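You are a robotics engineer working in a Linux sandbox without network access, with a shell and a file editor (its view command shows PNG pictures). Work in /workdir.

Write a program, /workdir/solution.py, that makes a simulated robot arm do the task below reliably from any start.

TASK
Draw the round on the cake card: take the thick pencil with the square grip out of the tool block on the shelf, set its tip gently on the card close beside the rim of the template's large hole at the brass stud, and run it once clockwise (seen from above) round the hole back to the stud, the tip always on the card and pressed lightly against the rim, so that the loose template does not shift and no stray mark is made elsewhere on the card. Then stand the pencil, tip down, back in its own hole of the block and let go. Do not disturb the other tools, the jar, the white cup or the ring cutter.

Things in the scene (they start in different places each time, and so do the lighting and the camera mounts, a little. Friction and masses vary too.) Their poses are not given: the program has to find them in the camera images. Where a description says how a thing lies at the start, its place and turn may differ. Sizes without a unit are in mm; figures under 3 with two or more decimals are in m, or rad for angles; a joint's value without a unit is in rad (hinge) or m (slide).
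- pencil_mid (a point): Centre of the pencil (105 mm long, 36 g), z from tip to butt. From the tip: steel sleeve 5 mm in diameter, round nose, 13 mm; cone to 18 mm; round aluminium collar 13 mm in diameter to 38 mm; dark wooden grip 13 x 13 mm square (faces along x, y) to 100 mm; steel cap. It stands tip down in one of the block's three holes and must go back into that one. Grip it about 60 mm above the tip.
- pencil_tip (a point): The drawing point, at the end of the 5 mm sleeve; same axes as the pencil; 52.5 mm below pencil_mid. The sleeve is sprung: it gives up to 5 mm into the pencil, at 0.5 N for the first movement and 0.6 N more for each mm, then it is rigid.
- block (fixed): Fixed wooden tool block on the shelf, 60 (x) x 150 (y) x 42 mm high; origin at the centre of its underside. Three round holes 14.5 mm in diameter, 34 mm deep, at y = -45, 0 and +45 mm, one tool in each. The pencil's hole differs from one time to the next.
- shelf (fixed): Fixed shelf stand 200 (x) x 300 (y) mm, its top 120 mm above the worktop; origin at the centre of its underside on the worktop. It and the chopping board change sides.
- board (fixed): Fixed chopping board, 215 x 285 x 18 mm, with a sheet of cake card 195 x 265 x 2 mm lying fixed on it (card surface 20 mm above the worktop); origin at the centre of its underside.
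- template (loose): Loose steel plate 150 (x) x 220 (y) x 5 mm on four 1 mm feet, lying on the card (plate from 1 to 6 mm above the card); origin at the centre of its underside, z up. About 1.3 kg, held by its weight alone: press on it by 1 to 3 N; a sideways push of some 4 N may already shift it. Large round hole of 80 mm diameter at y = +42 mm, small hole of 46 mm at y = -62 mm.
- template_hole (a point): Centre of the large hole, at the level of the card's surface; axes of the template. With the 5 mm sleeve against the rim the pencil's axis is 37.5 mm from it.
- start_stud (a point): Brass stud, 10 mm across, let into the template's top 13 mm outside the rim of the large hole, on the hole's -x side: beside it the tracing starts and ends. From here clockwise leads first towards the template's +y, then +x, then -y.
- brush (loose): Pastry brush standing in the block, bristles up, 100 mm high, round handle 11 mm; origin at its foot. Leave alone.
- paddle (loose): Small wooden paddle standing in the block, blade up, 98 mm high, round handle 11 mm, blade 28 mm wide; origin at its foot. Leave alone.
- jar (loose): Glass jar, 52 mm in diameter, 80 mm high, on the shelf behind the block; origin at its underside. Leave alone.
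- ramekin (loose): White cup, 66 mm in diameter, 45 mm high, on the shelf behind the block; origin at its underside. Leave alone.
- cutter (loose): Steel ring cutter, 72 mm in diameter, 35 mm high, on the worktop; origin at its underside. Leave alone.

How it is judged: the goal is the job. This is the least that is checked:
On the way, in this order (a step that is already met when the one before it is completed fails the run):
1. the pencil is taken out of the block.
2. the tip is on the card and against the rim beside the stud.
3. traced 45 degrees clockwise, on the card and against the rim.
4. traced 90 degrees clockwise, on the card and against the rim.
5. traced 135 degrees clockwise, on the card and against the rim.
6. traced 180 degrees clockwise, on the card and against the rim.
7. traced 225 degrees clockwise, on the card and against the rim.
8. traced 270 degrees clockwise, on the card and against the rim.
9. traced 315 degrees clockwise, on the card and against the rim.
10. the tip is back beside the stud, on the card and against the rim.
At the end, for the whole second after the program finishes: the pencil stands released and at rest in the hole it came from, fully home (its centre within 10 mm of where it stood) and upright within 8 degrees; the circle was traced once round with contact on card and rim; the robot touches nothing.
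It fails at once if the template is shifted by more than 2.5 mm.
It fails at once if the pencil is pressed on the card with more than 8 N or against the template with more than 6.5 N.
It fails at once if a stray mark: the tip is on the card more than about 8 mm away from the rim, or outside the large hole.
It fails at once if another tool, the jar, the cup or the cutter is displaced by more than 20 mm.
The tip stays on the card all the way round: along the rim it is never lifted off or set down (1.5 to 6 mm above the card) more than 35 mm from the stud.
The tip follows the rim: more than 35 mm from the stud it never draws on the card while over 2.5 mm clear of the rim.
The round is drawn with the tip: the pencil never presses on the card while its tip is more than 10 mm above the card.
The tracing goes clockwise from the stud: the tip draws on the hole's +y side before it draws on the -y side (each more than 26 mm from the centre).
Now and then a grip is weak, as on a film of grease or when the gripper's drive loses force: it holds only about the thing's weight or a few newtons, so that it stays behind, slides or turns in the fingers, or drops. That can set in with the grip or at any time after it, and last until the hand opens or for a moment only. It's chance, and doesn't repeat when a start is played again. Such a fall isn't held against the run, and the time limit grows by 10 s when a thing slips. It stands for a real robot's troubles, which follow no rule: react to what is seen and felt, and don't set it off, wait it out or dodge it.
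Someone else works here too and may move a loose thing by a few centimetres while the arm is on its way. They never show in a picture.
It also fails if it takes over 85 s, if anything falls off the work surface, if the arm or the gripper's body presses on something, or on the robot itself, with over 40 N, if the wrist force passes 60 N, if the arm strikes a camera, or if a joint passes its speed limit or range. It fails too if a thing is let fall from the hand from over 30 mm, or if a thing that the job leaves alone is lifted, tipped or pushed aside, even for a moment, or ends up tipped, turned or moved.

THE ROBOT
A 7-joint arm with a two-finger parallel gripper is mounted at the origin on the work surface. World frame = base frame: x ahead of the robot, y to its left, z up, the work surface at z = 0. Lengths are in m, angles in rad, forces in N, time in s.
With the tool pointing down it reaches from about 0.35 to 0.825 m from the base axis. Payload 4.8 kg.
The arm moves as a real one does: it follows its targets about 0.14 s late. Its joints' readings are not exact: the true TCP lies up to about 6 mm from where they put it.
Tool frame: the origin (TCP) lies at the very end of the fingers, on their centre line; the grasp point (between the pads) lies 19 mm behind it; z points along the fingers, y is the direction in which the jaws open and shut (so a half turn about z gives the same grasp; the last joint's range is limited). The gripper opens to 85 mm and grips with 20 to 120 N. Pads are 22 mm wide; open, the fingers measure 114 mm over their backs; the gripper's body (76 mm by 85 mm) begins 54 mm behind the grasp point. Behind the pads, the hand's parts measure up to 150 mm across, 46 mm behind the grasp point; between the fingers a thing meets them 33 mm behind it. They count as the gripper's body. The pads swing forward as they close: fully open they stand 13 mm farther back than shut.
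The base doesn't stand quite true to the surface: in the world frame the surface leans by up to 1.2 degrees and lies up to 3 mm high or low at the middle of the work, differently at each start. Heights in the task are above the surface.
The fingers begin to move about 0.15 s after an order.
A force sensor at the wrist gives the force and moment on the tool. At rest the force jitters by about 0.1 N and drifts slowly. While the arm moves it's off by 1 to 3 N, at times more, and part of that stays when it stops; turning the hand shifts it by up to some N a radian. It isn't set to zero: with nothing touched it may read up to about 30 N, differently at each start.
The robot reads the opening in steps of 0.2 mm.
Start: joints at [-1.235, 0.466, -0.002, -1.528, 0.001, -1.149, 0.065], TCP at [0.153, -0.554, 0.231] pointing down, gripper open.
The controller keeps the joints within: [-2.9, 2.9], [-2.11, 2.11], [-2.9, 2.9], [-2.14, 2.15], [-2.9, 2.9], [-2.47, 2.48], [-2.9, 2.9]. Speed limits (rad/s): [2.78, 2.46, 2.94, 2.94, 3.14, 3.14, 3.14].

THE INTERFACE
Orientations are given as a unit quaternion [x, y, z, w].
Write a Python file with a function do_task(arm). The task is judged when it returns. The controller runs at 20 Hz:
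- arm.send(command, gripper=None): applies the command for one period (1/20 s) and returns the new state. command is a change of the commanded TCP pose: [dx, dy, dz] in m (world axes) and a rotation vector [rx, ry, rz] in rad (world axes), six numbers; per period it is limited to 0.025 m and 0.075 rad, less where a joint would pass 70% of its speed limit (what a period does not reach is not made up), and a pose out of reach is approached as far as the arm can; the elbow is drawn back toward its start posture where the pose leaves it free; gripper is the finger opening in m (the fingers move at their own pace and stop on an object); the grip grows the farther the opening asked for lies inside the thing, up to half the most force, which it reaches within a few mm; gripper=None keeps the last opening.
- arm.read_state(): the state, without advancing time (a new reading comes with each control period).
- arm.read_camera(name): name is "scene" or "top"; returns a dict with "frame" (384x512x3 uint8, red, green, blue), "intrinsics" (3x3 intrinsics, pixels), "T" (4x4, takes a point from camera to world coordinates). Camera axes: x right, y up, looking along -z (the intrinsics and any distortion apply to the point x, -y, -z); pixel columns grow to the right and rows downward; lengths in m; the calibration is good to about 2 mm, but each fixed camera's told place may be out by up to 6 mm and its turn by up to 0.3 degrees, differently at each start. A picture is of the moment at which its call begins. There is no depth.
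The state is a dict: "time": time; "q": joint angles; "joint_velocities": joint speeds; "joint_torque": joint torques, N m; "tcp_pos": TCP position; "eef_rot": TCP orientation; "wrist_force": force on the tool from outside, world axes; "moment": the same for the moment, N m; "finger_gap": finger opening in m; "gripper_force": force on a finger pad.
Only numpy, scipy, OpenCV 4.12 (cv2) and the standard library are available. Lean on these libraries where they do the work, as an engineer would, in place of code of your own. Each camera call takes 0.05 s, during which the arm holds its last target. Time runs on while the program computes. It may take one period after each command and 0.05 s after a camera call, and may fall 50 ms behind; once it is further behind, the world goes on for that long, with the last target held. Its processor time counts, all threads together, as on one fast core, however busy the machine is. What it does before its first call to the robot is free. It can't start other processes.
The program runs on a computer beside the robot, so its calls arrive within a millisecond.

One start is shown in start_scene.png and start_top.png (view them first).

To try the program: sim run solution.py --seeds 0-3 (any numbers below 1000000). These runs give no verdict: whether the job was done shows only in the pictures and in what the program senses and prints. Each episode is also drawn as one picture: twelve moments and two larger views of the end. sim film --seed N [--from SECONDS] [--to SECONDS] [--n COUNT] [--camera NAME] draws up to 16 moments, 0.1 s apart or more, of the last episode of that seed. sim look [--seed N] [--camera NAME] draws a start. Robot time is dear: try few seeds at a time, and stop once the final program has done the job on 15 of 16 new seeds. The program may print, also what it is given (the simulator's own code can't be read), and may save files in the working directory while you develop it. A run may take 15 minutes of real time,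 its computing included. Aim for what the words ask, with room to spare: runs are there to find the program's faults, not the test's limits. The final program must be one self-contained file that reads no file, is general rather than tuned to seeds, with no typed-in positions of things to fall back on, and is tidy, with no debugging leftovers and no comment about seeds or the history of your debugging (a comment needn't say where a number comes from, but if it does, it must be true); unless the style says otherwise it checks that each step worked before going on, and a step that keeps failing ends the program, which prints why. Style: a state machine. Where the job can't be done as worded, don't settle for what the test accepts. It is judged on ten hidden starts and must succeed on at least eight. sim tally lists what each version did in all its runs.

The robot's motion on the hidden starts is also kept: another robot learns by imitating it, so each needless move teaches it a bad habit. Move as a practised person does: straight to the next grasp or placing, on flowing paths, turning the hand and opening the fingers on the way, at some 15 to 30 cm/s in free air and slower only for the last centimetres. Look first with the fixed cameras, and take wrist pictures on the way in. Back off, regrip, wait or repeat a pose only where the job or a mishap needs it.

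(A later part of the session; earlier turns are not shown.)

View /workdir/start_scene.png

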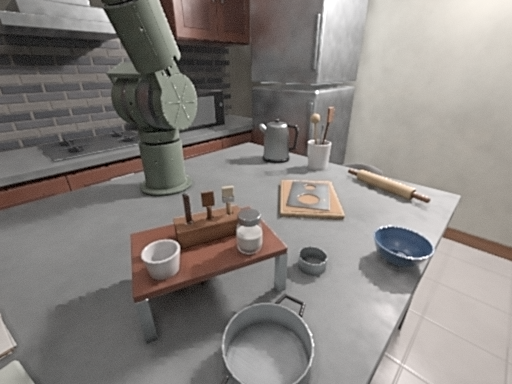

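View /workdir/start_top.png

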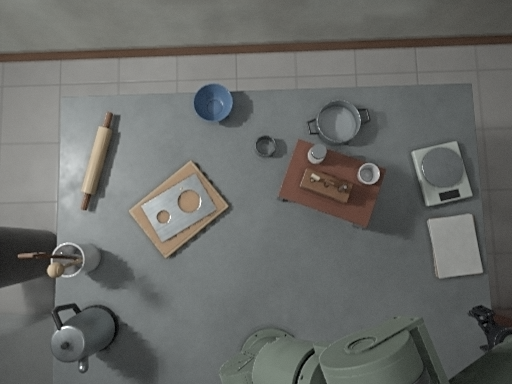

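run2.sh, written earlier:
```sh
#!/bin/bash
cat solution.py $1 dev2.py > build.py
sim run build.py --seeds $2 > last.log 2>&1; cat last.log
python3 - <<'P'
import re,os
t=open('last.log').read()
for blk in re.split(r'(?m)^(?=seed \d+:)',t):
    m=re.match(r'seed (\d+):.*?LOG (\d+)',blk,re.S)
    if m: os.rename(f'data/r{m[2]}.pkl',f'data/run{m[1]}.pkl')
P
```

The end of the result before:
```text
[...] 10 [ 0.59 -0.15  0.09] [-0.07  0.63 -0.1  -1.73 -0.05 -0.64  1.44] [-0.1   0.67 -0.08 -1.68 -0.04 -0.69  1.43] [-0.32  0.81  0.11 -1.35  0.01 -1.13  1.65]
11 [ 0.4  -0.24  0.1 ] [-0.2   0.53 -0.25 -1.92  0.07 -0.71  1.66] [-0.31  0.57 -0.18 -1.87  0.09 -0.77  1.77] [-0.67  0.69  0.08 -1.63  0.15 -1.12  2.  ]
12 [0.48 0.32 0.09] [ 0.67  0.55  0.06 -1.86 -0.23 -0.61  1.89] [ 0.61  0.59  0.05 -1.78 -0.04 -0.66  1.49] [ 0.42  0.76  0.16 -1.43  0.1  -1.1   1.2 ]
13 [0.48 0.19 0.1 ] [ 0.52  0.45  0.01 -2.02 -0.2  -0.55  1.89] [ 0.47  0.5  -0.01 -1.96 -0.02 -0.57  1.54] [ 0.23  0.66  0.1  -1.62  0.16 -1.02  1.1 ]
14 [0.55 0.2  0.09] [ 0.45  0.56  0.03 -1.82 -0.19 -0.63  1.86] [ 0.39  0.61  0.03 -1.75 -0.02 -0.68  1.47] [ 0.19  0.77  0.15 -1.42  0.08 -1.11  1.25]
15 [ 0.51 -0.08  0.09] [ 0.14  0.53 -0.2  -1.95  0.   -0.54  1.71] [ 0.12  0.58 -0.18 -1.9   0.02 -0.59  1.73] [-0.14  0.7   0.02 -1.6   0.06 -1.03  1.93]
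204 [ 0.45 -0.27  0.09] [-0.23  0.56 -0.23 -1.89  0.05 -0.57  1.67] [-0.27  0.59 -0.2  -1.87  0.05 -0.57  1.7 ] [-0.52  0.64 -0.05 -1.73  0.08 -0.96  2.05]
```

```bash
cd /workdir && head -20 qp.py; cat > qp4.py <<'E'
import os; os.environ['OMP_NUM_THREADS']='1'; os.environ['OPENBLAS_NUM_THREADS']='1'
exec(open('qp3.py').read().split("def roll")[0])
np.set_printoptions(precision=1,suppress=True,linewidth=220)
def down(y): return Rot.from_euler('xz',[np.pi,y-np.pi/2]).as_matrix()
def roll(lay,qR,sg,lean,w5=3,cap=.06,wy=.35,full=False):
    blk,by,c,a0=lay; q,R=qR; st=c+.0375*H(a0); th=np.arctan2(st[1],st[0]); rs=np.linalg.norm(st); sg=np.array(sg)
    pitch=(np.clip(rs+.425*np.radians(lean[1]),.46,.65)-rs)/.425
    R=Rot.from_rotvec(Rot.from_euler('z',th).apply([np.radians(lean[0]),pitch,0])).as_matrix()@Rot.from_euler('z',th).as_matrix()@Rd
    q=goto(q,c+.031*H(a0)+[0,0,.034],R,4.)
    dt=.2;a=a0;t=0;W=[np.zeros(3)];tilt=[];bad=np.zeros(6);Q=[];sp=0;QD=[]
    while a>a0-2*np.pi-.07:
        x,Rx,J=tipJ(q); n=np.linalg.svd(J)[2][-1]; t+=dt; tilt.append(np.degrees(np.arccos(-Rx[2,2]))); Q.append(q)
        if t<1.7: v=np.array([0,0,-.008])+H(a)*.0028
        elif t<2.9: v=H(a)*.002
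        else: sp=min(.024,sp+.025*dt,.007+.04*(a0-a)); v=sp*H(a-np.pi/2); a-=sp/.0375*dt
        B=np.linalg.pinv(J); base=B[:,:3]@v+n*(n@(PULL*(q0-q))); w=np.array([30,30,10,30,w5,30.])
        A=np.block([[w[:,None]*sg[:,None]*B[:6,3:],-np.diag(w)],[np.diag([1,1,wy]),np.zeros((3,6))]]); b=np.r_[w*(MIN-sg*base[:6]),0,0,0]
        om=lsq_linear(A,b,([-.12,-.12,-cap]+[0]*6,[.12,.12,cap]+[np.inf]*6),method='bvls').x[:3]
        qd=base+B[:,3:]@om; q=q+qd*dt; W.append(W[-1]+om*dt); bad+=(qd[:6]*sg<.002)*dt*(t>1.9); QD.append(qd[:6])
    W=np.degrees(Rot.from_euler('z',-th).apply(W)); Q=np.array(Q)
    if full: return Q,np.array(QD)*1e3
    return np.r_[max(tilt),W[-1],bad,Q[:,3].min()*10]
def job(a): return roll(*a)
LS=[(.55*H(-np.sign(th)*.45),0,r*H(th),np.pi+y) for th in(-.55,-.25,.3,.65) for r in(.48,.55,.65) for y in(th*.5,np.pi+th*.5)]
if __name__=='__main__':
    with Pool(4) as P:
        G=P.map(grasped,LS)
        C=[([-1,1,1,1,1,-1],(-4.5,-8.5)),([-1,1,1,1,-1,-1],(-4.5,-8.5),10),([-1,1,-1,1,-1,-1],(-4.5,-8.5),10)]
        r=[P.map(job,[(l,g,*c) for l,g in zip(LS,G)]) for c in C]
        for i,l in enumerate(LS):
            print('%5.2f %.2f %s'%(np.arctan2(l[2][1],l[2][0]),np.linalg.norm(l[2]),'NF'[i%2]),*[x[i][:4].round().astype(int).tolist().__str__().ljust(20)+str(x[i][4:10]).ljust(32) for x in r])
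E
python3 qp4.py
```

```text
import numpy as np,itertools,time
from kin import *
from scipy.optimize import lsq_linear
np.set_printoptions(precision=2,suppress=True,linewidth=200)
q0=np.array([-1.235, 0.466, -0.002, -1.528, 0.001, -1.149, 0.065]); PULL=.52*np.array([0,1,1,1,1,1,0])
def tipJ(q):
    p,R,J=fk(q); d=R[:,2]*.058; J=J.copy(); J[:3]+=np.cross(J[3:].T,d).T; return p+d,R@np.diag([-1,-1,1]),J
def goto(q,p,R,T):
    p0,R0,_=tipJ(q); w=Rot.from_matrix(R@R0.T).as_rotvec(); n=int(T*20)
    for i in range(1,n+1):
        x,Rx,J=tipJ(q); Jp=np.linalg.pinv(J); u=i/n
        q=q+Jp@np.r_[p0+(p-p0)*u-x,(Rot.from_rotvec(w*u)*Rot.from_matrix(R0@Rx.T)).as_rotvec()]+(np.eye(7)-Jp@J)@(PULL*(q0-q))*.05
    return q
Rd=Rot.from_euler('xz',[np.pi,-np.pi/2]).as_matrix()
MIN=np.array([.007,.01,.007,.01,.007,.008])
def trace(q,c,a0,sg,wy,V=.022):
    dt=.1; a=a0; W=[np.zeros(3)]; t=0
    while a>a0-2*np.pi:
        x,R,J=tipJ(q); n=np.linalg.svd(J)[2][-1]; t+=dt
        out=np.array([np.cos(a),np.sin(a),0])
-0.55 0.48 N [21, 9, 18, -27]    [0. 0. 0. 0. 0. 0.]              [22, 3, 21, 3]      [0.  0.  0.  0.  0.4 0. ]        [19, -9, 11, -46]   [1.8 0.  8.2 0.  4.8 0. ]       
-0.55 0.48 F [11, 8, 16, -31]    [0.  0.  0.  0.  2.8 0. ]        [13, 2, 20, -1]     [0. 0. 0. 0. 0. 0.]              [12, -5, 10, -44]   [2.4 0.  7.2 0.  4.8 0. ]       
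-0.55 0.55 N [11, 9, 18, -28]    [0.  0.  0.  0.  1.6 0. ]        [12, 2, 20, -2]     [0. 0. 0. 0. 0. 0.]              [13, -3, 13, -46]   [2.4 0.  8.2 0.  4.6 0. ]       
-0.55 0.55 F [10, 10, 16, -32]   [0.  0.  0.  0.  3.2 0. ]        [11, 2, 19, -3]     [0. 0. 0. 0. 0. 0.]              [10, -3, 9, -45]    [2.6 0.  7.6 0.  4.2 0. ]       
-0.55 0.65 N [10, 13, 17, -29]   [0.  0.  0.  0.  6.4 0. ]        [11, 2, 19, -1]     [0. 0. 0. 0. 0. 0.]              [10, 0, 11, -46]    [2.8 0.  8.2 0.  4.2 0. ]       
-0.55 0.65 F [10, 13, 15, -33]   [0. 0. 0. 0. 7. 0.]              [10, 3, 18, -3]     [0. 0. 0. 0. 0. 0.]              [10, -2, 7, -45]    [2.8 0.  8.  0.  3.8 0. ]       
-0.25 0.48 N [20, 8, 17, -20]    [0. 0. 0. 0. 0. 0.]              [24, 4, 24, 13]     [0. 0. 0. 0. 1. 0.]              [20, -6, 14, -36]   [2.2 0.  7.8 0.  6.2 0. ]       
-0.25 0.48 F [10, 7, 16, -23]    [0. 0. 0. 0. 0. 0.]              [16, 1, 25, 17]     [0.  0.  0.  0.  0.8 0. ]        [10, -4, 13, -23]   [2.4 0.  6.8 0.  5.6 0. ]       
-0.25 0.55 N [11, 7, 18, -16]    [0. 0. 0. 0. 0. 0.]              [14, 1, 23, 16]     [0. 0. 0. 0. 0. 0.]              [12, -2, 15, -22]   [2.4 0.  7.4 0.  6.4 0. ]       
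-0.25 0.55 F [10, 7, 16, -27]    [0. 0. 0. 0. 1. 0.]              [13, 2, 22, 10]     [0. 0. 0. 0. 0. 0.]              [10, -2, 10, -31]   [2.8 0.  7.  0.  5.6 0. ]       
-0.25 0.65 N [10, 9, 17, -20]    [0.  0.  0.  0.  2.2 0. ]        [11, 2, 21, 10]     [0. 0. 0. 0. 0. 0.]              [10, 1, 13, -27]    [3.  0.  7.6 0.  6.2 0. ]       
-0.25 0.65 F [10, 10, 14, -30]   [0.  0.  0.  0.  4.2 0. ]        [11, 3, 20, 3]      [0. 0. 0. 0. 0. 0.]              [10, -1, 8, -38]    [2.8 0.  7.8 0.  5.2 0. ]       
 0.30 0.48 N [21, 16, 17, 6]     [0. 0. 0. 0. 0. 0.]              [42, 12, 44, 32]    [0.  0.  0.  0.  2.2 0. ]        [24, 6, 23, 16]     [2.  0.  7.2 0.  7.  0. ]       
 0.30 0.48 F [11, 11, 17, -3]    [0. 0. 0. 0. 0. 0.]              [29, 1, 40, 35]     [0. 0. 0. 0. 3. 0.]              [12, 1, 20, 25]     [2.8 0.  6.4 0.  6.2 0. ]       
 0.30 0.55 N [11, 10, 17, 2]     [0. 0. 0. 0. 0. 0.]              [27, 3, 38, 31]     [0.  0.  0.  0.  1.2 0. ]        [13, 0, 21, 16]     [2.8 0.  7.2 0.  7.  0. ]       
 0.30 0.55 F [10, 10, 16, -6]    [0. 0. 0. 0. 0. 0.]              [24, 1, 36, 34]     [0.  0.  0.  0.  2.6 0. ]        [10, 0, 17, 23]     [3.  0.  6.8 0.  6.2 0. ]       
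 0.30 0.65 N [10, 10, 17, 0]     [0. 0. 0. 0. 0. 0.]              [20, 3, 32, 30]     [0. 0. 0. 0. 0. 0.]              [10, 0, 17, 10]     [3.  0.  7.4 0.  7.  0. ]       
 0.30 0.65 F [10, 10, 15, -8]    [0.  0.  0.  0.  1.4 0. ]        [19, 2, 30, 31]     [0.  0.  0.  0.  1.4 0. ]        [10, 0, 14, 20]     [3.2 0.  6.8 0.  6.6 0. ]       
 0.65 0.48 N [27, 24, 18, 11]    [0. 0. 0. 0. 0. 0.]              [50, 22, 54, 33]    [0.  0.  0.  0.  4.6 0. ]        [34, 9, 33, 17]     [2.  0.  7.2 0.  7.  0. ]       
 0.65 0.48 F [14, 16, 15, 13]    [0. 0. 0. 0. 0. 0.]              [42, 4, 54, 31]     [0.  0.  0.  0.  3.8 0. ]        [20, 5, 29, 31]     [2.8 0.  6.6 0.  6.6 0. ]       
 0.65 0.55 N [13, 14, 16, 19]    [0. 0. 0. 0. 0. 0.]              [39, 9, 52, 32]     [0. 0. 0. 0. 3. 0.]              [21, 3, 30, 20]     [2.4 0.  7.4 0.  7.  0. ]       
 0.65 0.55 F [13, 14, 16, 9]     [0. 0. 0. 0. 0. 0.]              [35, 4, 48, 30]     [0.  0.  0.  0.  2.8 0. ]        [16, 4, 25, 31]     [3.  0.  6.8 0.  6.6 0. ]       
 0.65 0.65 N [11, 12, 16, 13]    [0. 0. 0. 0. 0. 0.]              [30, 8, 42, 27]     [0. 0. 0. 0. 0. 0.]              [14, 3, 24, 19]     [3.  0.  7.4 0.  7.  0. ]       
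 0.65 0.65 F [12, 14, 15, 7]     [0. 0. 0. 0. 0. 0.]              [28, 6, 40, 24]     [0.  0.2 0.2 0.2 1.  0.2]        [12, 4, 19, 29]     [3.2 0.  7.  0.  6.8 0. ]
```

```bash
cd /workdir && cat > qp5.py <<'E'
exec(open('qp4.py').read().split("LS=[")[0])
LS=[(.55*H(-np.sign(th)*b),0,r*H(th),np.pi+y) for th,b in((-.7,.3),(-.38,.6),(-.2,.3),(-.1,.6),(.15,.3)) for r in(.47,.53,.66) for y in(th*.5,np.pi+th*.5)]
if __name__=='__main__':
    with Pool(4) as P:
        G=P.map(grasped,LS)
        C=[([-1,1,1,1,1,-1],(-4.5,-8.5)),([-1,1,1,1,-1,-1],(-1,-9.5),10),([-1,1,1,1,-1,-1],(-1,-9.5),3)]
        r=[P.map(job,[(l,g,*c) for l,g in zip(LS,G)]) for c in C]
        for i,l in enumerate(LS):
            print('%5.2f %.2f %s'%(np.arctan2(l[2][1],l[2][0]),np.linalg.norm(l[2]),'NF'[i%2]),*[x[i][:4].round().astype(int).tolist().__str__().ljust(20)+str(x[i][4:10]).ljust(32) for x in r])
E
python3 qp5.py
```

```text
-0.70 0.47 N [23, 10, 18, -29]   [0.  0.  0.  0.  0.2 0. ]        [23, 4, 21, 4]      [0. 0. 0. 0. 0. 0.]              [22, 4, 19, 2]      [0.  0.  0.  0.  1.8 0. ]       
-0.70 0.47 F [12, 9, 16, -33]    [0.  0.  0.  0.  3.2 0. ]        [14, 4, 20, 2]      [0. 0. 0. 0. 0. 0.]              [13, 4, 19, 1]      [0.  0.  0.  0.  2.6 0. ]       
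-0.70 0.53 N [14, 11, 18, -30]   [0.  0.  0.  0.  1.4 0. ]        [14, 3, 20, 0]      [0. 0. 0. 0. 0. 0.]              [14, 3, 19, 0]      [0.  0.  0.  0.  1.2 0. ]       
-0.70 0.53 F [11, 11, 17, -34]   [0.  0.  0.  0.  5.6 0. ]        [10, 3, 19, -1]     [0. 0. 0. 0. 0. 0.]              [10, 3, 19, -2]     [0.  0.  0.  0.  1.8 0. ]       
-0.70 0.66 N [11, 15, 17, -28]   [0. 0. 0. 0. 8. 0.]              [10, 3, 19, 0]      [0. 0. 0. 0. 0. 0.]              [10, 3, 19, -1]     [0. 0. 0. 0. 1. 0.]             
-0.70 0.66 F [11, 15, 15, -34]   [0.  0.  0.  0.  7.4 0. ]        [10, 4, 18, -2]     [0. 0. 0. 0. 0. 0.]              [10, 4, 18, -3]     [0.  0.  0.  0.  1.6 0. ]       
-0.38 0.47 N [22, 8, 17, -24]    [0. 0. 0. 0. 0. 0.]              [24, 5, 21, 8]      [0.  0.  0.  0.  0.2 0. ]        [22, 6, 19, 7]      [0.  0.  0.  0.  2.6 0. ]       
-0.38 0.47 F [11, 7, 16, -28]    [0. 0. 0. 0. 1. 0.]              [15, 4, 21, 7]      [0. 0. 0. 0. 0. 0.]              [13, 5, 19, 6]      [0. 0. 0. 0. 3. 0.]             
-0.38 0.53 N [13, 8, 17, -22]    [0. 0. 0. 0. 0. 0.]              [15, 4, 20, 6]      [0. 0. 0. 0. 0. 0.]              [14, 4, 18, 5]      [0.  0.  0.  0.  1.4 0. ]       
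-0.38 0.53 F [10, 7, 16, -28]    [0.  0.  0.  0.  1.8 0. ]        [11, 4, 20, 5]      [0. 0. 0. 0. 0. 0.]              [10, 4, 19, 4]      [0.  0.  0.  0.  2.4 0. ]       
-0.38 0.66 N [10, 11, 16, -25]   [0. 0. 0. 0. 3. 0.]              [10, 3, 19, 4]      [0. 0. 0. 0. 0. 0.]              [10, 4, 18, 3]      [0.  0.  0.  0.  1.2 0. ]       
-0.38 0.66 F [10, 11, 14, -31]   [0.  0.  0.  0.  4.6 0. ]        [10, 4, 19, 2]      [0. 0. 0. 0. 0. 0.]              [10, 5, 18, 1]      [0.  0.  0.  0.  1.8 0. ]       
-0.20 0.47 N [21, 8, 17, -19]    [0. 0. 0. 0. 0. 0.]              [26, 6, 23, 15]     [0.  0.  0.  0.  0.8 0. ]        [23, 7, 20, 14]     [0.  0.  0.  0.  3.4 0. ]       
-0.20 0.47 F [11, 7, 16, -22]    [0. 0. 0. 0. 0. 0.]              [17, 4, 24, 17]     [0. 0. 0. 0. 0. 0.]              [14, 5, 20, 15]     [0.  0.  0.  0.  3.4 0. ]       
-0.20 0.53 N [13, 8, 17, -16]    [0. 0. 0. 0. 0. 0.]              [16, 4, 22, 16]     [0. 0. 0. 0. 0. 0.]              [14, 5, 19, 14]     [0.  0.  0.  0.  2.8 0. ]       
-0.20 0.53 F [10, 7, 16, -24]    [0.  0.  0.  0.  0.2 0. ]        [13, 3, 22, 14]     [0. 0. 0. 0. 0. 0.]              [11, 4, 20, 12]     [0. 0. 0. 0. 3. 0.]             
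-0.20 0.66 N [10, 10, 17, -19]   [0.  0.  0.  0.  1.6 0. ]        [10, 3, 20, 11]     [0. 0. 0. 0. 0. 0.]              [10, 4, 18, 10]     [0.  0.  0.  0.  1.4 0. ]       
-0.20 0.66 F [10, 10, 14, -29]   [0.  0.  0.  0.  4.2 0. ]        [10, 5, 19, 4]      [0. 0. 0. 0. 0. 0.]              [10, 5, 18, 4]      [0. 0. 0. 0. 2. 0.]             
-0.10 0.47 N [21, 8, 17, -17]    [0. 0. 0. 0. 0. 0.]              [27, 7, 25, 20]     [0. 0. 0. 0. 1. 0.]              [23, 8, 20, 17]     [0. 0. 0. 0. 4. 0.]             
-0.10 0.47 F [11, 7, 16, -16]    [0. 0. 0. 0. 0. 0.]              [19, 4, 26, 27]     [0.  0.  0.  0.  1.4 0. ]        [15, 5, 21, 24]     [0.  0.  0.  0.  3.8 0. ]       
-0.10 0.53 N [13, 8, 17, -11]    [0. 0. 0. 0. 0. 0.]              [18, 4, 24, 22]     [0. 0. 0. 0. 0. 0.]              [15, 5, 20, 20]     [0.  0.  0.  0.  3.6 0. ]       
-0.10 0.53 F [10, 7, 16, -17]    [0. 0. 0. 0. 0. 0.]              [15, 2, 25, 25]     [0. 0. 0. 0. 0. 0.]              [11, 4, 21, 22]     [0.  0.  0.  0.  3.6 0. ]       
-0.10 0.66 N [10, 9, 17, -11]    [0. 0. 0. 0. 0. 0.]              [11, 3, 21, 20]     [0. 0. 0. 0. 0. 0.]              [10, 3, 19, 18]     [0.  0.  0.  0.  2.6 0. ]       
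-0.10 0.66 F [10, 9, 14, -25]    [0.  0.  0.  0.  2.2 0. ]        [12, 4, 21, 14]     [0. 0. 0. 0. 0. 0.]              [10, 5, 19, 12]     [0.  0.  0.  0.  2.8 0. ]       
 0.15 0.47 N [21, 13, 17, -2]    [0. 0. 0. 0. 0. 0.]              [37, 12, 34, 31]    [0.  0.  0.  0.  1.8 0. ]        [28, 12, 25, 30]    [0.  0.  0.  0.  5.8 0. ]       
 0.15 0.47 F [11, 10, 16, -8]    [0. 0. 0. 0. 0. 0.]              [25, 5, 32, 35]     [0.  0.  0.  0.  2.4 0. ]        [17, 6, 24, 35]     [0.  0.  0.  0.  6.4 0. ]       
 0.15 0.53 N [13, 10, 17, -2]    [0. 0. 0. 0. 0. 0.]              [25, 6, 30, 29]     [0.  0.  0.  0.  0.6 0. ]        [18, 7, 23, 28]     [0.  0.  0.  0.  5.4 0. ]       
 0.15 0.53 F [10, 9, 17, -11]    [0. 0. 0. 0. 0. 0.]              [18, 2, 29, 33]     [0.  0.  0.  0.  1.6 0. ]        [13, 4, 22, 32]     [0. 0. 0. 0. 5. 0.]             
 0.15 0.66 N [10, 9, 17, -6]     [0. 0. 0. 0. 0. 0.]              [14, 3, 24, 27]     [0. 0. 0. 0. 0. 0.]              [11, 3, 20, 26]     [0.  0.  0.  0.  4.8 0. ]       
 0.15 0.66 F [10, 9, 15, -15]    [0. 0. 0. 0. 2. 0.]              [14, 3, 24, 27]     [0. 0. 0. 0. 0. 0.]              [11, 4, 20, 24]     [0.  0.  0.  0.  3.6 0. ]
```

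```bash
cd /workdir && python3 - <<'E'
s=open('solution.py').read()
def sub(a,b):
    global s
    assert s.count(a)==1,(a,s.count(a))
    s=s.replace(a,b)
sub('''# While drawing, joints 1-6 keep turning this way and at least this fast (rad/s).
CREEP = np.array([-4.5, 6, 4.5, 6, 4.5, -4.5]) * 1e-3
''','''# While drawing, joints 1-6 each keep turning one way and at least this fast (rad/s).
CREEP = np.array([4.5, 6, 4.5, 6, 4.5, 4.5]) * 1e-3
''')
sub('''    def rolling_turn(self, point, velocity):
        """The least turn about a point, per period, that keeps joints 1-6 creeping one way."""
''','''    def rolling_turn(self, point, velocity, ways):
        """The least turn about a point, per period, that keeps joints 1-6 creeping one way.

        The signs of ways give the joints' directions, their sizes how much each joint counts.
        """
''')
sub('''        weight = np.array([30, 30, 10, 30, 3, 30]) * np.sign(CREEP)
        rows = np.block([[weight[:, None] * inverse[:6, 3:], -np.diag(abs(weight))],''','''        rows = np.block([[ways[:, None] * inverse[:6, 3:], -np.diag(abs(ways))],''')
sub("np.r_[weight * (CREEP - plain), 0, 0, 0]","np.r_[abs(ways) * CREEP - ways * plain, 0, 0, 0]")
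sub('''START_LEAN = np.radians([-4.5, -8.5])   # sideways and outwards; the stroke turns it about twice this far
''','''# The joints' ways in the stroke, and the lean (sideways, outwards) that it starts from and then
# undoes about twice over. Joint 5 keeps going more easily one way on the left, the other on the right.
Stroke = collections.namedtuple("Stroke", "ways lean")
LEFT_STROKE = Stroke(np.array([-30, 30, 10, 30, 3, -30]), np.radians([-4.5, -8.5]))
RIGHT_STROKE = Stroke(np.array([-30, 30, 10, 30, -10, -30]), np.radians([-1.5, -9.5]))
''')
sub('''        rot = Rotation.from_rotvec(robot.rolling_turn(self.tip_reading(), self.velocity)) * robot.rot
''','''        turn = robot.rolling_turn(self.tip_reading(), self.velocity, self.stroke.ways)
        rot = Rotation.from_rotvec(turn) * robot.rot
''')
sub('''        # The wrist moves outwards all through the stroke, and must stay within the elbow's range.
        pitch = (np.clip(reach + WRIST_TO_TIP * START_LEAN[1], *WRIST_RANGE) - reach) / WRIST_TO_TIP
        lean = Rotation.from_rotvec(turned([START_LEAN[0], pitch, 0], bearing))
''','''        self.stroke = RIGHT_STROKE if bearing < 1.5 * (reach - 0.63) else LEFT_STROKE
        roll, pitch = self.stroke.lean
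        # The wrist moves outwards all through the stroke, and must stay within the elbow's range.
        pitch = (np.clip(reach + WRIST_TO_TIP * pitch, *WRIST_RANGE) - reach) / WRIST_TO_TIP
        lean = Rotation.from_rotvec(turned([roll, pitch, 0], bearing))
''')
sub("        self.drawn, self.clearance = False, CLEARANCE\n","        self.drawn = False\n")
sub("TRACE_RADIUS - self.clearance - SLANT","TRACE_RADIUS - CLEARANCE - SLANT")
sub('''    # ---- states
''','''    def lower_tip(self, slant):
        """Go down, and outwards by slant of that, until the sleeve is pressed in; give way to the rim."""
        out = heading(self.stud_angle)
        while (height := self.tip_target()[2] - self.aimed[2]) > -0.011:
            force = self.tip_force()
            push = max(-force @ out, 0)
            if force[2] > 0.8 + 0.3 * push:
                self.press_level = self.tip_reading()[2] - (CARD_FORCE - force[2]) / SLEEVE_RATE + 0.0003
                return
            self.robot.settle_trim()
            down = np.interp(height, (0.002, 0.008), (0.0055, HOVER_SPEED))
            outward = slant * down * (height > 0) if push < 0.5 else -min((push - 0.5) * 0.003, 0.006)
            self.glide_tip(outward * out - down * UP)
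            self.check_firm()
        raise Slipped("the card was not felt")

    # ---- states
''')
sub('''HOVER = 0.014              # of the tip above the card, where the feeling starts
''','''HOVER = 0.014              # of the tip above the card, where the feeling starts
HOVER_SPEED = 0.01
''')
sub("end_speed=0.01)","end_speed=HOVER_SPEED)")
a=s.index("    def touch_down(self)"); b=s.index("    def trace(self)")
s=s[:a]+'''    def touch_down(self):
        """Zero the sensor on the way down and set the tip on the card."""
        robot = self.robot
        robot.learn_bias()
        self.tip = self.sight.in_fingers(0.0)
        self.stud_angle = self.sight.template[2] + np.pi
        way = SLANT * heading(self.stud_angle) - UP
        self.aimed = self.tip_target() + HOVER * way
        self.velocity = -HOVER_SPEED * UP
        for _ in range(8):
            robot.settle_trim()
            self.glide_tip(HOVER_SPEED * way)
        robot.tare()
        self.lower_tip(SLANT)
        self.landed_high = self.press_level > self.aimed[2] + 0.001
        return self.find_rim

    def find_rim(self):
        """Slide outwards until the push back is more than the card's friction."""
        out, landing = heading(self.stud_angle), self.tip_target()
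        self.retreat = 0.0035
        while (self.tip_target() - self.aimed) @ out < CLEARANCE + 0.0055:
            force = self.tip_force(4)
            on_rim = -force @ out > 0.5 + 0.5 * max(force[2], 1.0)
            if on_rim and force[2] > 0.9:
                return self.step_in if self.landed_high else self.trace
            self.glide_tip((0 if on_rim else 0.002) * out + self.press_speed() * UP)
            self.check_firm()
        if not self.landed_high:
            raise Slipped("the rim was not felt")
        self.retreat += (self.tip_target() - landing) @ out
        return self.step_in

    def step_in(self):
        """The tip may stand on the plate or its edge: slide inwards, and follow it down if it drops."""
        print("the tip has landed high; making sure that it is inside the hole")
        out, start = heading(self.stud_angle), self.tip_target()
        while (start - self.tip_target()) @ out < self.retreat and self.tip_force()[2] > 0.3:
            self.glide_tip(-0.004 * out)
        for _ in range(5):
            self.glide_tip(np.zeros(3))
        self.lower_tip(0.0)
        self.landed_high = False
        return self.find_rim

'''+s[b:]
sub('''MAX_TRIES = 4''','''MAX_TRIES = 4''')
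open('solution.py','w').write(s)
E
python3 -m pyflakes solution.py; awk 'length>110{print NR": "length": "$0}' solution.py; sed -i 's/find_rim trace/find_rim step_in trace/' dev2.py; ./run2.sh f0.py 204,11,10 ; python3 tr2.py 204 11 10
```

View /workdir/pics/p.png

```text
647: 112:         return lsq_linear(rows, np.r_[abs(ways) * CREEP - ways * plain, 0, 0, 0], bounds, "bvls").x[:3] * PERIOD
seed 204: ran (32.97 s, 0.07 s of it while the program computed)
  peaks (forces smoothed over 0.04 s; joint_speed as a share of its limit): {'wrist_N': 4.39, 'joint_speed': 0.35}
  printed:
    0.00 look [ 153.2 -553.7  230.6]
    0.00 reach [ 153.2 -553.7  230.6]
    4.57 grasp [462.1 159.2 187.1]
    6.07 carry [462.1 159.2 187.1]
    9.92 touch_down [ 450.3 -277.7   90.6]
    11.42 find_rim [ 455.  -279.4   78. ]
    11.57 step_in [ 455.3 -279.5   77.8]
    the tip has landed high; making sure that it is inside the hole
    13.27 find_rim [ 454.6 -279.5   73.6]
    14.27 trace [ 457.  -280.2   73.4]
    traced with 0.7 to 2.9 N on the rim, 1.3 to 2.6 N on the card
    25.17 carry_back [ 467.  -297.3   76.5]
    28.27 insert [462.3 159.3 229.5]
    30.22 release [462.3 159.3 185.1]
    30.52 withdraw [462.3 159.3 185.1]
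    the template is seen 0.0 mm from where it lay
    the round is drawn and the pencil is back in its hole
    LOG 40241894
seed 11: ran (32.34 s, 0.09 s of it while the program computed)
  peaks (forces smoothed over 0.04 s; joint_speed as a share of its limit): {'wrist_N': 6.97, 'joint_speed': 0.34}
  printed:
    0.00 look [ 153.2 -553.7  230.6]
    0.00 reach [ 153.2 -553.7  230.6]
    4.64 grasp [468.5 168.2 185.8]
    6.24 carry [468.1 168.3 185.8]
    10.04 touch_down [ 402.1 -247.1   94.5]
    12.04 find_rim [ 401.3 -244.5   78.9]
    13.79 trace [ 401.4 -242.3   78.6]
    traced with 0.6 to 2.9 N on the rim, 1.0 to 2.2 N on the card
    24.69 carry_back [ 424.7 -251.7   77.1]
    27.69 insert [468.4 168.3 228.1]
    29.59 release [468.3 168.3 184.2]
    29.89 withdraw [468.3 168.3 184.2]
    the template is seen 0.2 mm from where it lay
    the round is drawn and the pencil is back in its hole
    LOG 39594616
seed 10: ran (35.13 s, 0.07 s of it while the program computed)
  peaks (forces smoothed over 0.04 s; joint_speed as a share of its limit): {'wrist_N': 5.85, 'joint_speed': 0.29}
  printed:
    0.00 look [ 153.2 -553.7  230.6]
    0.00 reach [ 153.2 -553.7  230.6]
    5.42 grasp [587.9 356.7 187.7]
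    6.92 carry [587.6 356.7 187.7]
    11.12 touch_down [ 587.5 -157.1   86.4]
    12.62 find_rim [ 584.7 -156.5   73.8]
    13.07 step_in [ 584.4 -156.4   73.9]
    the tip has landed high; making sure that it is inside the hole
    14.28 find_rim [ 588.4 -157.2   73.9]
    16.12 trace [ 586.8 -156.8   74.1]
    traced with 0.8 to 2.8 N on the rim, 0.7 to 2.4 N on the card
    27.02 carry_back [ 606.4 -158.    75.6]
    30.38 insert [587.9 356.8 230.1]
    32.38 release [587.9 356.8 185.3]
    32.67 withdraw [587.9 356.8 185.3]
    the template is seen 0.6 mm from where it lay
    the round is drawn and the pencil is back in its hole
    LOG 45474180
seed 10 drawn, picture: /workdir/pics/film_62_10.png
seed 11 drawn, picture: /workdir/pics/film_62_11.png
seed 204 drawn, picture: /workdir/pics/film_62_204.png
3 run
204 [0.66 1.1  1.85 2.55 2.85] 0.4548138508205612
11 [0.58 1.09 1.79 2.55 2.94] 0.45362892117614523
10 [0.78 1.21 1.89 2.59 2.72] 0.39878662250315244
```

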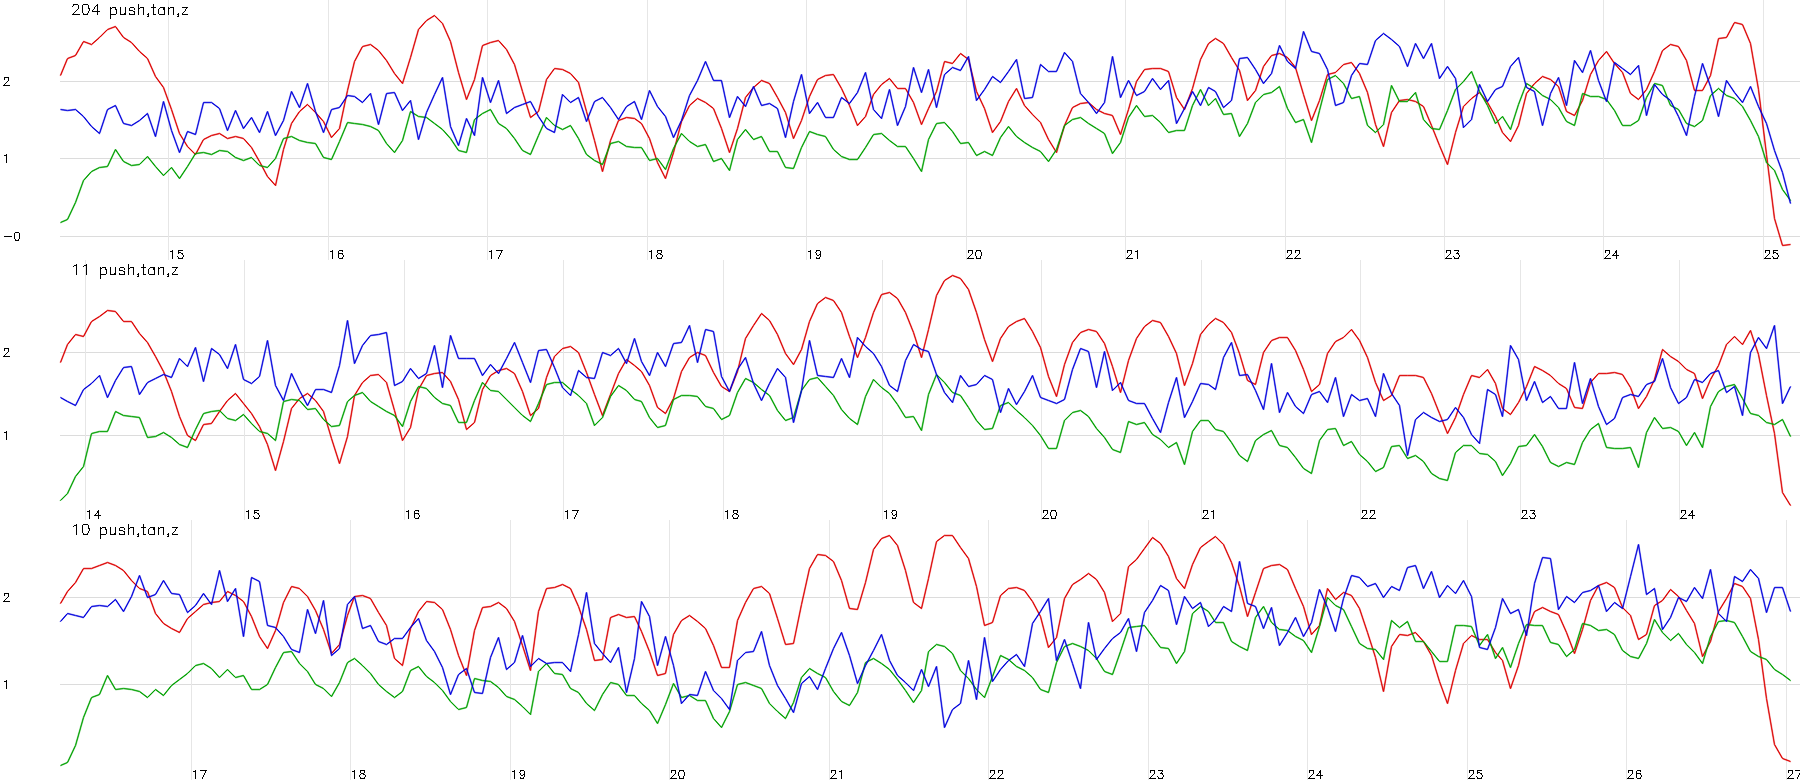

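```bash
cd /workdir && cat > jq.py <<'E'
import pickle,numpy as np,cv2,sys
from plot import plot
from scipy.spatial.transform import Rotation as R
ims=[]
for n in sys.argv[1:]:
    L=pickle.load(open(f'data/run{n}.pkl','rb')); S=L['steps']
    g=lambda k:np.array([l[k] for l in S]); t=g('time'); rot=R.from_quat(g('eef_rot')); ax=rot.apply([0,0,1]); tip=g('tcp_pos')+ax*.059
    t0=t[g('tag')=='touch_down'][0]; m=(t>t0)&(t<t0+8); tr=g('tag')=='trace'
    side=np.cross(g('w')[:,3:],ax)/.259; f=side+ax*(g('w')[:,:3]*ax).sum(1)[:,None]
    qd=np.gradient(g('q'),t,axis=0)[:,:6]*[-1,1,1,1,1,-1]*1e3
    c=(tip[tr].max(0)+tip[tr].min(0))/2; o=(tip-c)*[1,1,0]; o/=np.linalg.norm(o,axis=1)[:,None]
    plot(t[m],[(n+' push,z',np.c_[-(f*o).sum(1),f[:,2],tr][m]),('qd 1-3',np.clip(qd[m,:3],-10,30)),('qd 4-6',np.clip(qd[m,3:],-10,30)),('tcp-due',((g('tcp_pos')-g('due'))*1e3)[m])],'pics/p.png',H=170); ims.append(cv2.imread('pics/p.png'))
cv2.imwrite('pics/p.png',np.vstack(ims))
E
python3 jq.py 13 14
```

View /workdir/pics/p.png

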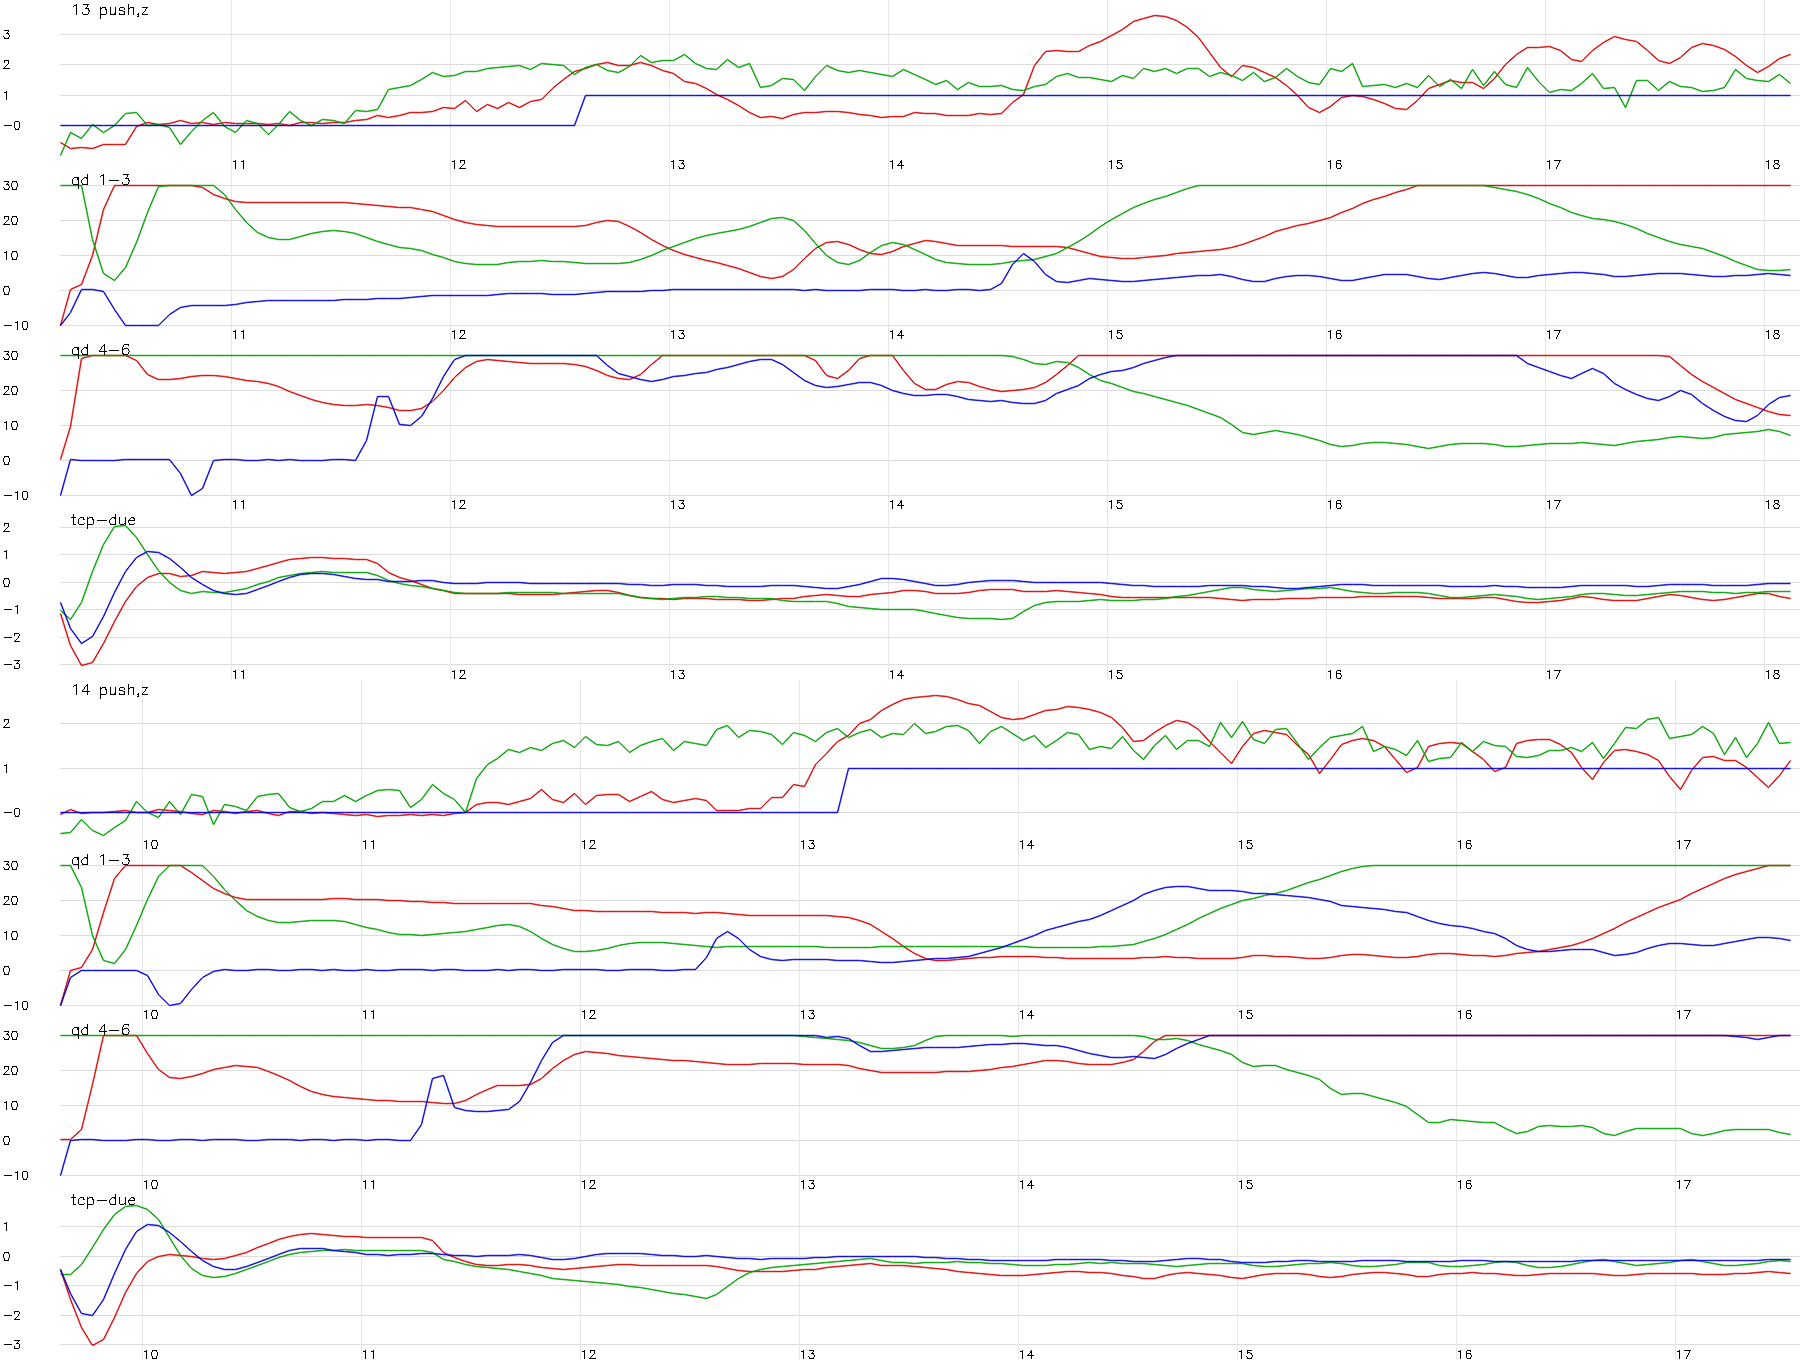

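```bash
cd /workdir && python3 - <<'E'
import pickle,numpy as np
exec(open('solution.py').read())
np.set_printoptions(precision=1,suppress=True,linewidth=200)
for n in (13,14,12,11):
    L=pickle.load(open(f'data/run{n}.pkl','rb')); S=L['steps']; g=lambda k:np.array([l[k] for l in S]); t=g('time'); q=g('q'); q0=q[0]
    qd=gaussian_filter1d(np.gradient(q,t,axis=0),2,axis=0); i0=np.where(g('tag')=='touch_down')[0][0]
    for i in range(i0+12,i0+130,14):
        J=arm_jacobian(q[i],S[i]['tcp_pos']); f=np.linalg.svd(J)[2][-1]; f*=np.sign(f[4])
        print(n,'%.1f'%t[i],S[i]['tag'][:5],'null act %.1f model %.1f'%(f@qd[i]*1e3,f@(ELBOW_PULL*(q0-q[i]))*1e3),'f',np.round(f*100),'qd',qd[i]*1e3,'dir',S[i]['dirn'])
E
```

```text
13 10.8 touch null act 111.8 model 95.7 f [ 44.  15. -55.  21.  50.  -2. -44.] qd [ -35.2   32.9   -7.    23.9   86.     3.9 -160.9] dir [-1.  1.  1.  1.  1. -1. -1.]
13 11.5 touch null act 96.7 model 83.0 f [ 43.  15. -54.  21.  50.  -4. -45.] qd [ -24.9   16.2   -2.9   16.4   70.3   -1.  -144. ] dir [-1.  1.  1.  1.  1. -1. -1.]
13 12.2 find_ null act 83.4 model 71.7 f [ 43.  15. -54.  21.  50.  -5. -45.] qd [ -18.7    7.6   -1.4   27.4   57.6  -34.2 -119. ] dir [-1.  1.  1.  1.  1. -1. -1.]
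13 12.9 trace null act 70.4 model 61.3 f [ 43.  15. -55.  21.  50.  -6. -44.] qd [ -16.     9.2   -0.3   26.2   47.1  -23.9 -103.9] dir [-1.  1.  1.  1.  1. -1. -1.]
13 13.6 trace null act 60.7 model 51.9 f [ 43.  15. -56.  21.  49.  -6. -43.] qd [ -7.1  17.6   0.   38.8  35.  -24.9 -78.4] dir [-1.  1.  1.  1.  1. -1. -1.]
13 14.3 trace null act 51.3 model 44.2 f [ 43.  16. -56.  21.  49.  -7. -43.] qd [-13.2   8.6   0.   21.5  32.3 -18.2 -79. ] dir [-1.  1.  1.  1.  1. -1. -1.]
13 15.0 trace null act 43.1 model 38.4 f [ 43.  16. -57.  21.  49.  -7. -43.] qd [-10.1  18.    2.8  35.9  23.2 -23.9 -59.9] dir [-1.  1.  1.  1.  1. -1. -1.]
13 15.7 trace null act 34.6 model 30.6 f [ 42.  16. -57.  21.  49.  -8. -42.] qd [-14.3  36.4   3.2  70.1   8.6 -36.7 -35.4] dir [-1.  1.  1.  1.  1. -1. -1.]
13 16.4 trace null act 24.7 model 22.3 f [ 42.  16. -57.  21.  50.  -8. -42.] qd [-28.9  34.6   3.9  67.3   4.3 -35.2 -34.3] dir [-1.  1.  1.  1.  1. -1. -1.]
14 10.2 touch null act 88.0 model 77.5 f [ 41.  15. -55.  21.  52.  -2. -44.] qd [ -29.8   28.7   -6.    19.6   61.5   -0.  -129.4] dir [-1.  1.  1.  1.  1. -1. -1.]
14 10.9 touch null act 75.5 model 67.6 f [ 41.  15. -54.  21.  53.  -3. -44.] qd [ -20.3   13.7   -0.    12.8   51.6   -0.  -117.7] dir [-1.  1.  1.  1.  1. -1. -1.]
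14 11.6 touch null act 67.1 model 59.4 f [ 40.  15. -54.  21.  53.  -4. -44.] qd [ -19.    11.9   -0.    13.9   44.3   -9.3 -105. ] dir [-1.  1.  1.  1.  1. -1. -1.]
14 12.3 find_ null act 57.6 model 50.8 f [ 40.  15. -55.  21.  52.  -5. -44.] qd [-16.6   7.4   0.   23.7  36.7 -33.6 -85.7] dir [-1.  1.  1.  1.  1. -1. -1.]
14 13.0 find_ null act 47.9 model 43.7 f [ 41.  15. -56.  22.  52.  -5. -43.] qd [-15.5   6.7   3.2  21.7  30.3 -30.  -76.7] dir [-1.  1.  1.  1.  1. -1. -1.]
14 13.7 trace null act 41.6 model 37.6 f [ 41.  15. -56.  22.  51.  -6. -42.] qd [ -3.3   6.7   3.5  19.5  29.6 -26.5 -54.2] dir [-1.  1.  1.  1.  1. -1. -1.]
14 14.4 trace null act 35.7 model 32.7 f [ 41.  15. -57.  22.  51.  -6. -42.] qd [ -3.3   6.8  15.9  22.1  30.2 -24.4 -56.2] dir [-1.  1.  1.  1.  1. -1. -1.]
14 15.1 trace null act 32.3 model 29.9 f [ 41.  15. -58.  22.  51.  -7. -41.] qd [ -3.8  20.4  22.   47.2  22.1 -31.8 -48.3] dir [-1.  1.  1.  1.  1. -1. -1.]
14 15.8 trace null act 27.2 model 25.3 f [ 41.  14. -58.  22.  51.  -7. -40.] qd [ -3.9  32.6  15.9  67.9   9.  -39.4 -26.9] dir [-1.  1.  1.  1.  1. -1. -1.]
12 11.1 touch null act 108.4 model 95.8 f [ 42.  14. -55.  21.  52.  -2. -44.] qd [ -35.    29.4   -7.    24.5   83.    -1.7 -152.8] dir [-1.  1.  1.  1.  1. -1. -1.]
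12 11.8 touch null act 93.2 model 82.5 f [ 41.  14. -55.  21.  52.  -3. -44.] qd [ -25.2   18.1   -0.5   22.6   67.4  -10.3 -137.5] dir [-1.  1.  1.  1.  1. -1. -1.]
12 12.5 find_ null act 80.3 model 71.4 f [ 41.  14. -55.  21.  52.  -4. -44.] qd [ -19.2    6.8   -0.    23.3   54.1  -27.1 -120.9] dir [-1.  1.  1.  1.  1. -1. -1.]
12 13.2 find_ null act 69.2 model 61.6 f [ 41.  14. -56.  22.  51.  -5. -43.] qd [ -17.4    7.    -0.    23.6   44.2  -29.1 -106.8] dir [-1.  1.  1.  1.  1. -1. -1.]
12 13.9 trace null act 60.8 model 53.1 f [ 41.  14. -56.  22.  51.  -6. -43.] qd [ -7.3  10.8   0.3  26.2  35.7 -20.9 -87.6] dir [-1.  1.  1.  1.  1. -1. -1.]
12 14.6 trace null act 51.3 model 46.8 f [ 41.  14. -57.  22.  51.  -6. -42.] qd [-10.5   9.    2.7  19.8  31.2 -17.7 -81.9] dir [-1.  1.  1.  1.  1. -1. -1.]
12 15.3 trace null act 44.9 model 41.0 f [ 41.  14. -57.  22.  51.  -7. -42.] qd [ -9.5   8.8   2.6  18.9  26.5 -16.9 -72.7] dir [-1.  1.  1.  1.  1. -1. -1.]
12 16.0 trace null act 39.2 model 35.9 f [ 41.  14. -57.  22.  50.  -7. -42.] qd [ -8.6   8.7   2.9  18.3  22.3 -16.4 -64.3] dir [-1.  1.  1.  1.  1. -1. -1.]
12 16.7 trace null act 34.3 model 31.5 f [ 41.  14. -58.  22.  50.  -8. -41.] qd [ -7.7   8.6   3.3  17.8  18.9 -16.  -56.8] dir [-1.  1.  1.  1.  1. -1. -1.]
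11 10.7 touch null act -30.0 model -40.8 f [ 42.  21. -57.  20.  48.  -7. -41.] qd [-16.2  21.   20.8  14.5 -14.2  -1.2  28.5] dir [-1.  1.  1.  1. -1. -1.  1.]
11 11.4 touch null act -26.7 model -37.0 f [ 42.  20. -57.  20.  48.  -7. -41.] qd [-13.7  14.7  18.3   7.6  -9.9 -11.9  26.6] dir [-1.  1.  1.  1. -1. -1.  1.]
11 12.1 find_ null act -25.7 model -33.4 f [ 42.  20. -57.  20.  48.  -7. -41.] qd [-13.2  12.1  16.7   8.2 -11.  -10.4  24.4] dir [-1.  1.  1.  1. -1. -1.  1.]
11 12.8 find_ null act -25.7 model -31.2 f [ 43.  20. -58.  20.  48.  -7. -41.] qd [ -2.4   7.7  10.   13.8 -15.7 -25.9  42.6] dir [-1.  1.  1.  1. -1. -1.  1.]
11 13.5 find_ null act -25.9 model -29.1 f [ 43.  20. -58.  20.  48.  -6. -41.] qd [ -3.1   6.8  10.8  12.4 -15.2 -23.6  40.4] dir [-1.  1.  1.  1. -1. -1.  1.]
11 14.2 trace null act -25.1 model -26.4 f [ 43.  20. -58.  20.  47.  -6. -41.] qd [ -3.8   6.5  18.5  15.8 -11.6 -20.3  32. ] dir [-1.  1.  1.  1. -1. -1.  1.]
11 14.9 trace null act -23.6 model -22.1 f [ 43.  20. -59.  21.  47.  -6. -40.] qd [ -4.8   7.3  29.2  26.4  -6.8 -19.   22.9] dir [-1.  1.  1.  1. -1. -1.  1.]
11 15.6 trace null act -20.4 model -18.6 f [ 43.  19. -59.  21.  47.  -6. -40.] qd [ -5.3  23.4  28.4  53.3 -14.2 -29.6  30.3] dir [-1.  1.  1.  1. -1. -1.  1.]
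11 16.3 trace null act -18.3 model -17.0 f [ 43.  19. -60.  21.  47.  -6. -39.] qd [-22.   28.4  25.8  62.2 -17.3 -31.7  14.6] dir [-1.  1.  1.  1. -1. -1.  1.]
```

```bash
cd /workdir && python3 - <<'E'
import pickle,numpy as np
exec(open('solution.py').read())
np.set_printoptions(precision=3,suppress=True,linewidth=200)
X=[];Y=[];Z=[];N=[]
q0=np.array([-1.235, 0.466, -0.002, -1.528, 0.001, -1.149, 0.065])
for n in (1,2,3,4,5,6,7,8,9,10,11,12,13,14,15):
    L=pickle.load(open(f'data/run{n}.pkl','rb')); S=L['steps']; g=lambda k:np.array([l[k] for l in S]); t=g('time'); q=g('q'); tag=g('tag')
    qd=gaussian_filter1d(np.gradient(q,t,axis=0),3,axis=0); i0=np.where(tag=='touch_down')[0][0]; i1=np.where(tag=='trace')[0][-1]
    for i in range(i0+16,min(i1-8,i0+280),3):
        if tag[i] not in('touch_down','find_rim','trace'): break
        J=arm_jacobian(q[i],S[i]['tcp_pos']); f=np.linalg.svd(J)[2][-1]; f*=np.sign(f[4])
        X.append(f*(q0-q[i])); Y.append(f@qd[i]); Z.append(np.r_[f*qd[i]]); N.append(n)
X,Y,Z,N=map(np.array,(X,Y,Z,N))
print('now',np.std(Y-X@ELBOW_PULL)*1e3)
w=np.linalg.lstsq(X,Y,rcond=None)[0]; print(w,np.std(Y-X@w)*1e3)
A=np.c_[X[:,1:6].sum(1),X[:,0],X[:,6]]; w=np.linalg.lstsq(A,Y,rcond=None)[0]; print(w,np.std(Y-A@w)*1e3)
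for j in range(7):
    A=np.c_[X[:,1:6].sum(1),Z[:,j]]; w=np.linalg.lstsq(A,Y,rcond=None)[0]; print(j,w,np.std(Y-A@w)*1e3)
A=np.c_[X[:,1:6].sum(1),Z[:,0],Z[:,6]]; w=np.linalg.lstsq(A,Y,rcond=None)[0]; print(w,np.std(Y-A@w)*1e3)
A=np.c_[X,Z[:,0],Z[:,6]]; w=np.linalg.lstsq(A,Y,rcond=None)[0]; r=Y-A@w; print(w,np.std(r)*1e3,[round(r[N==n].std()*1e3,1) for n in set(N)])
E
```

```text
now 3.687508517010102
[-0.007  0.666  0.523  0.535  0.536  0.468  0.004] 2.312706036437784
[0.562 0.001 0.002] 2.7480286130527802
0 [ 0.564 -0.063] 2.781301249208353
1 [0.563 0.2  ] 2.803084248570623
2 [ 0.567 -0.053] 2.8079057867813315
3 [0.565 0.026] 2.80503930886459
4 [0.527 0.251] 2.4833978422057217
5 [0.566 0.167] 2.814807575915869
6 [0.519 0.129] 2.669599137977712
[0.514 0.016 0.144] 2.6578540021122534
[-0.007  0.607  0.468  0.476  0.488  0.438  0.003  0.071  0.148] 2.1937758571944435 [np.float64(1.5), np.float64(1.3), np.float64(1.4), np.float64(1.6), np.float64(2.2), np.float64(1.3), np.float64(1.1), np.float64(4.8), np.float64(1.5), np.float64(0.4), np.float64(3.0), np.float64(1.6), np.float64(2.2), np.float64(0.9), np.float64(1.4)]
```

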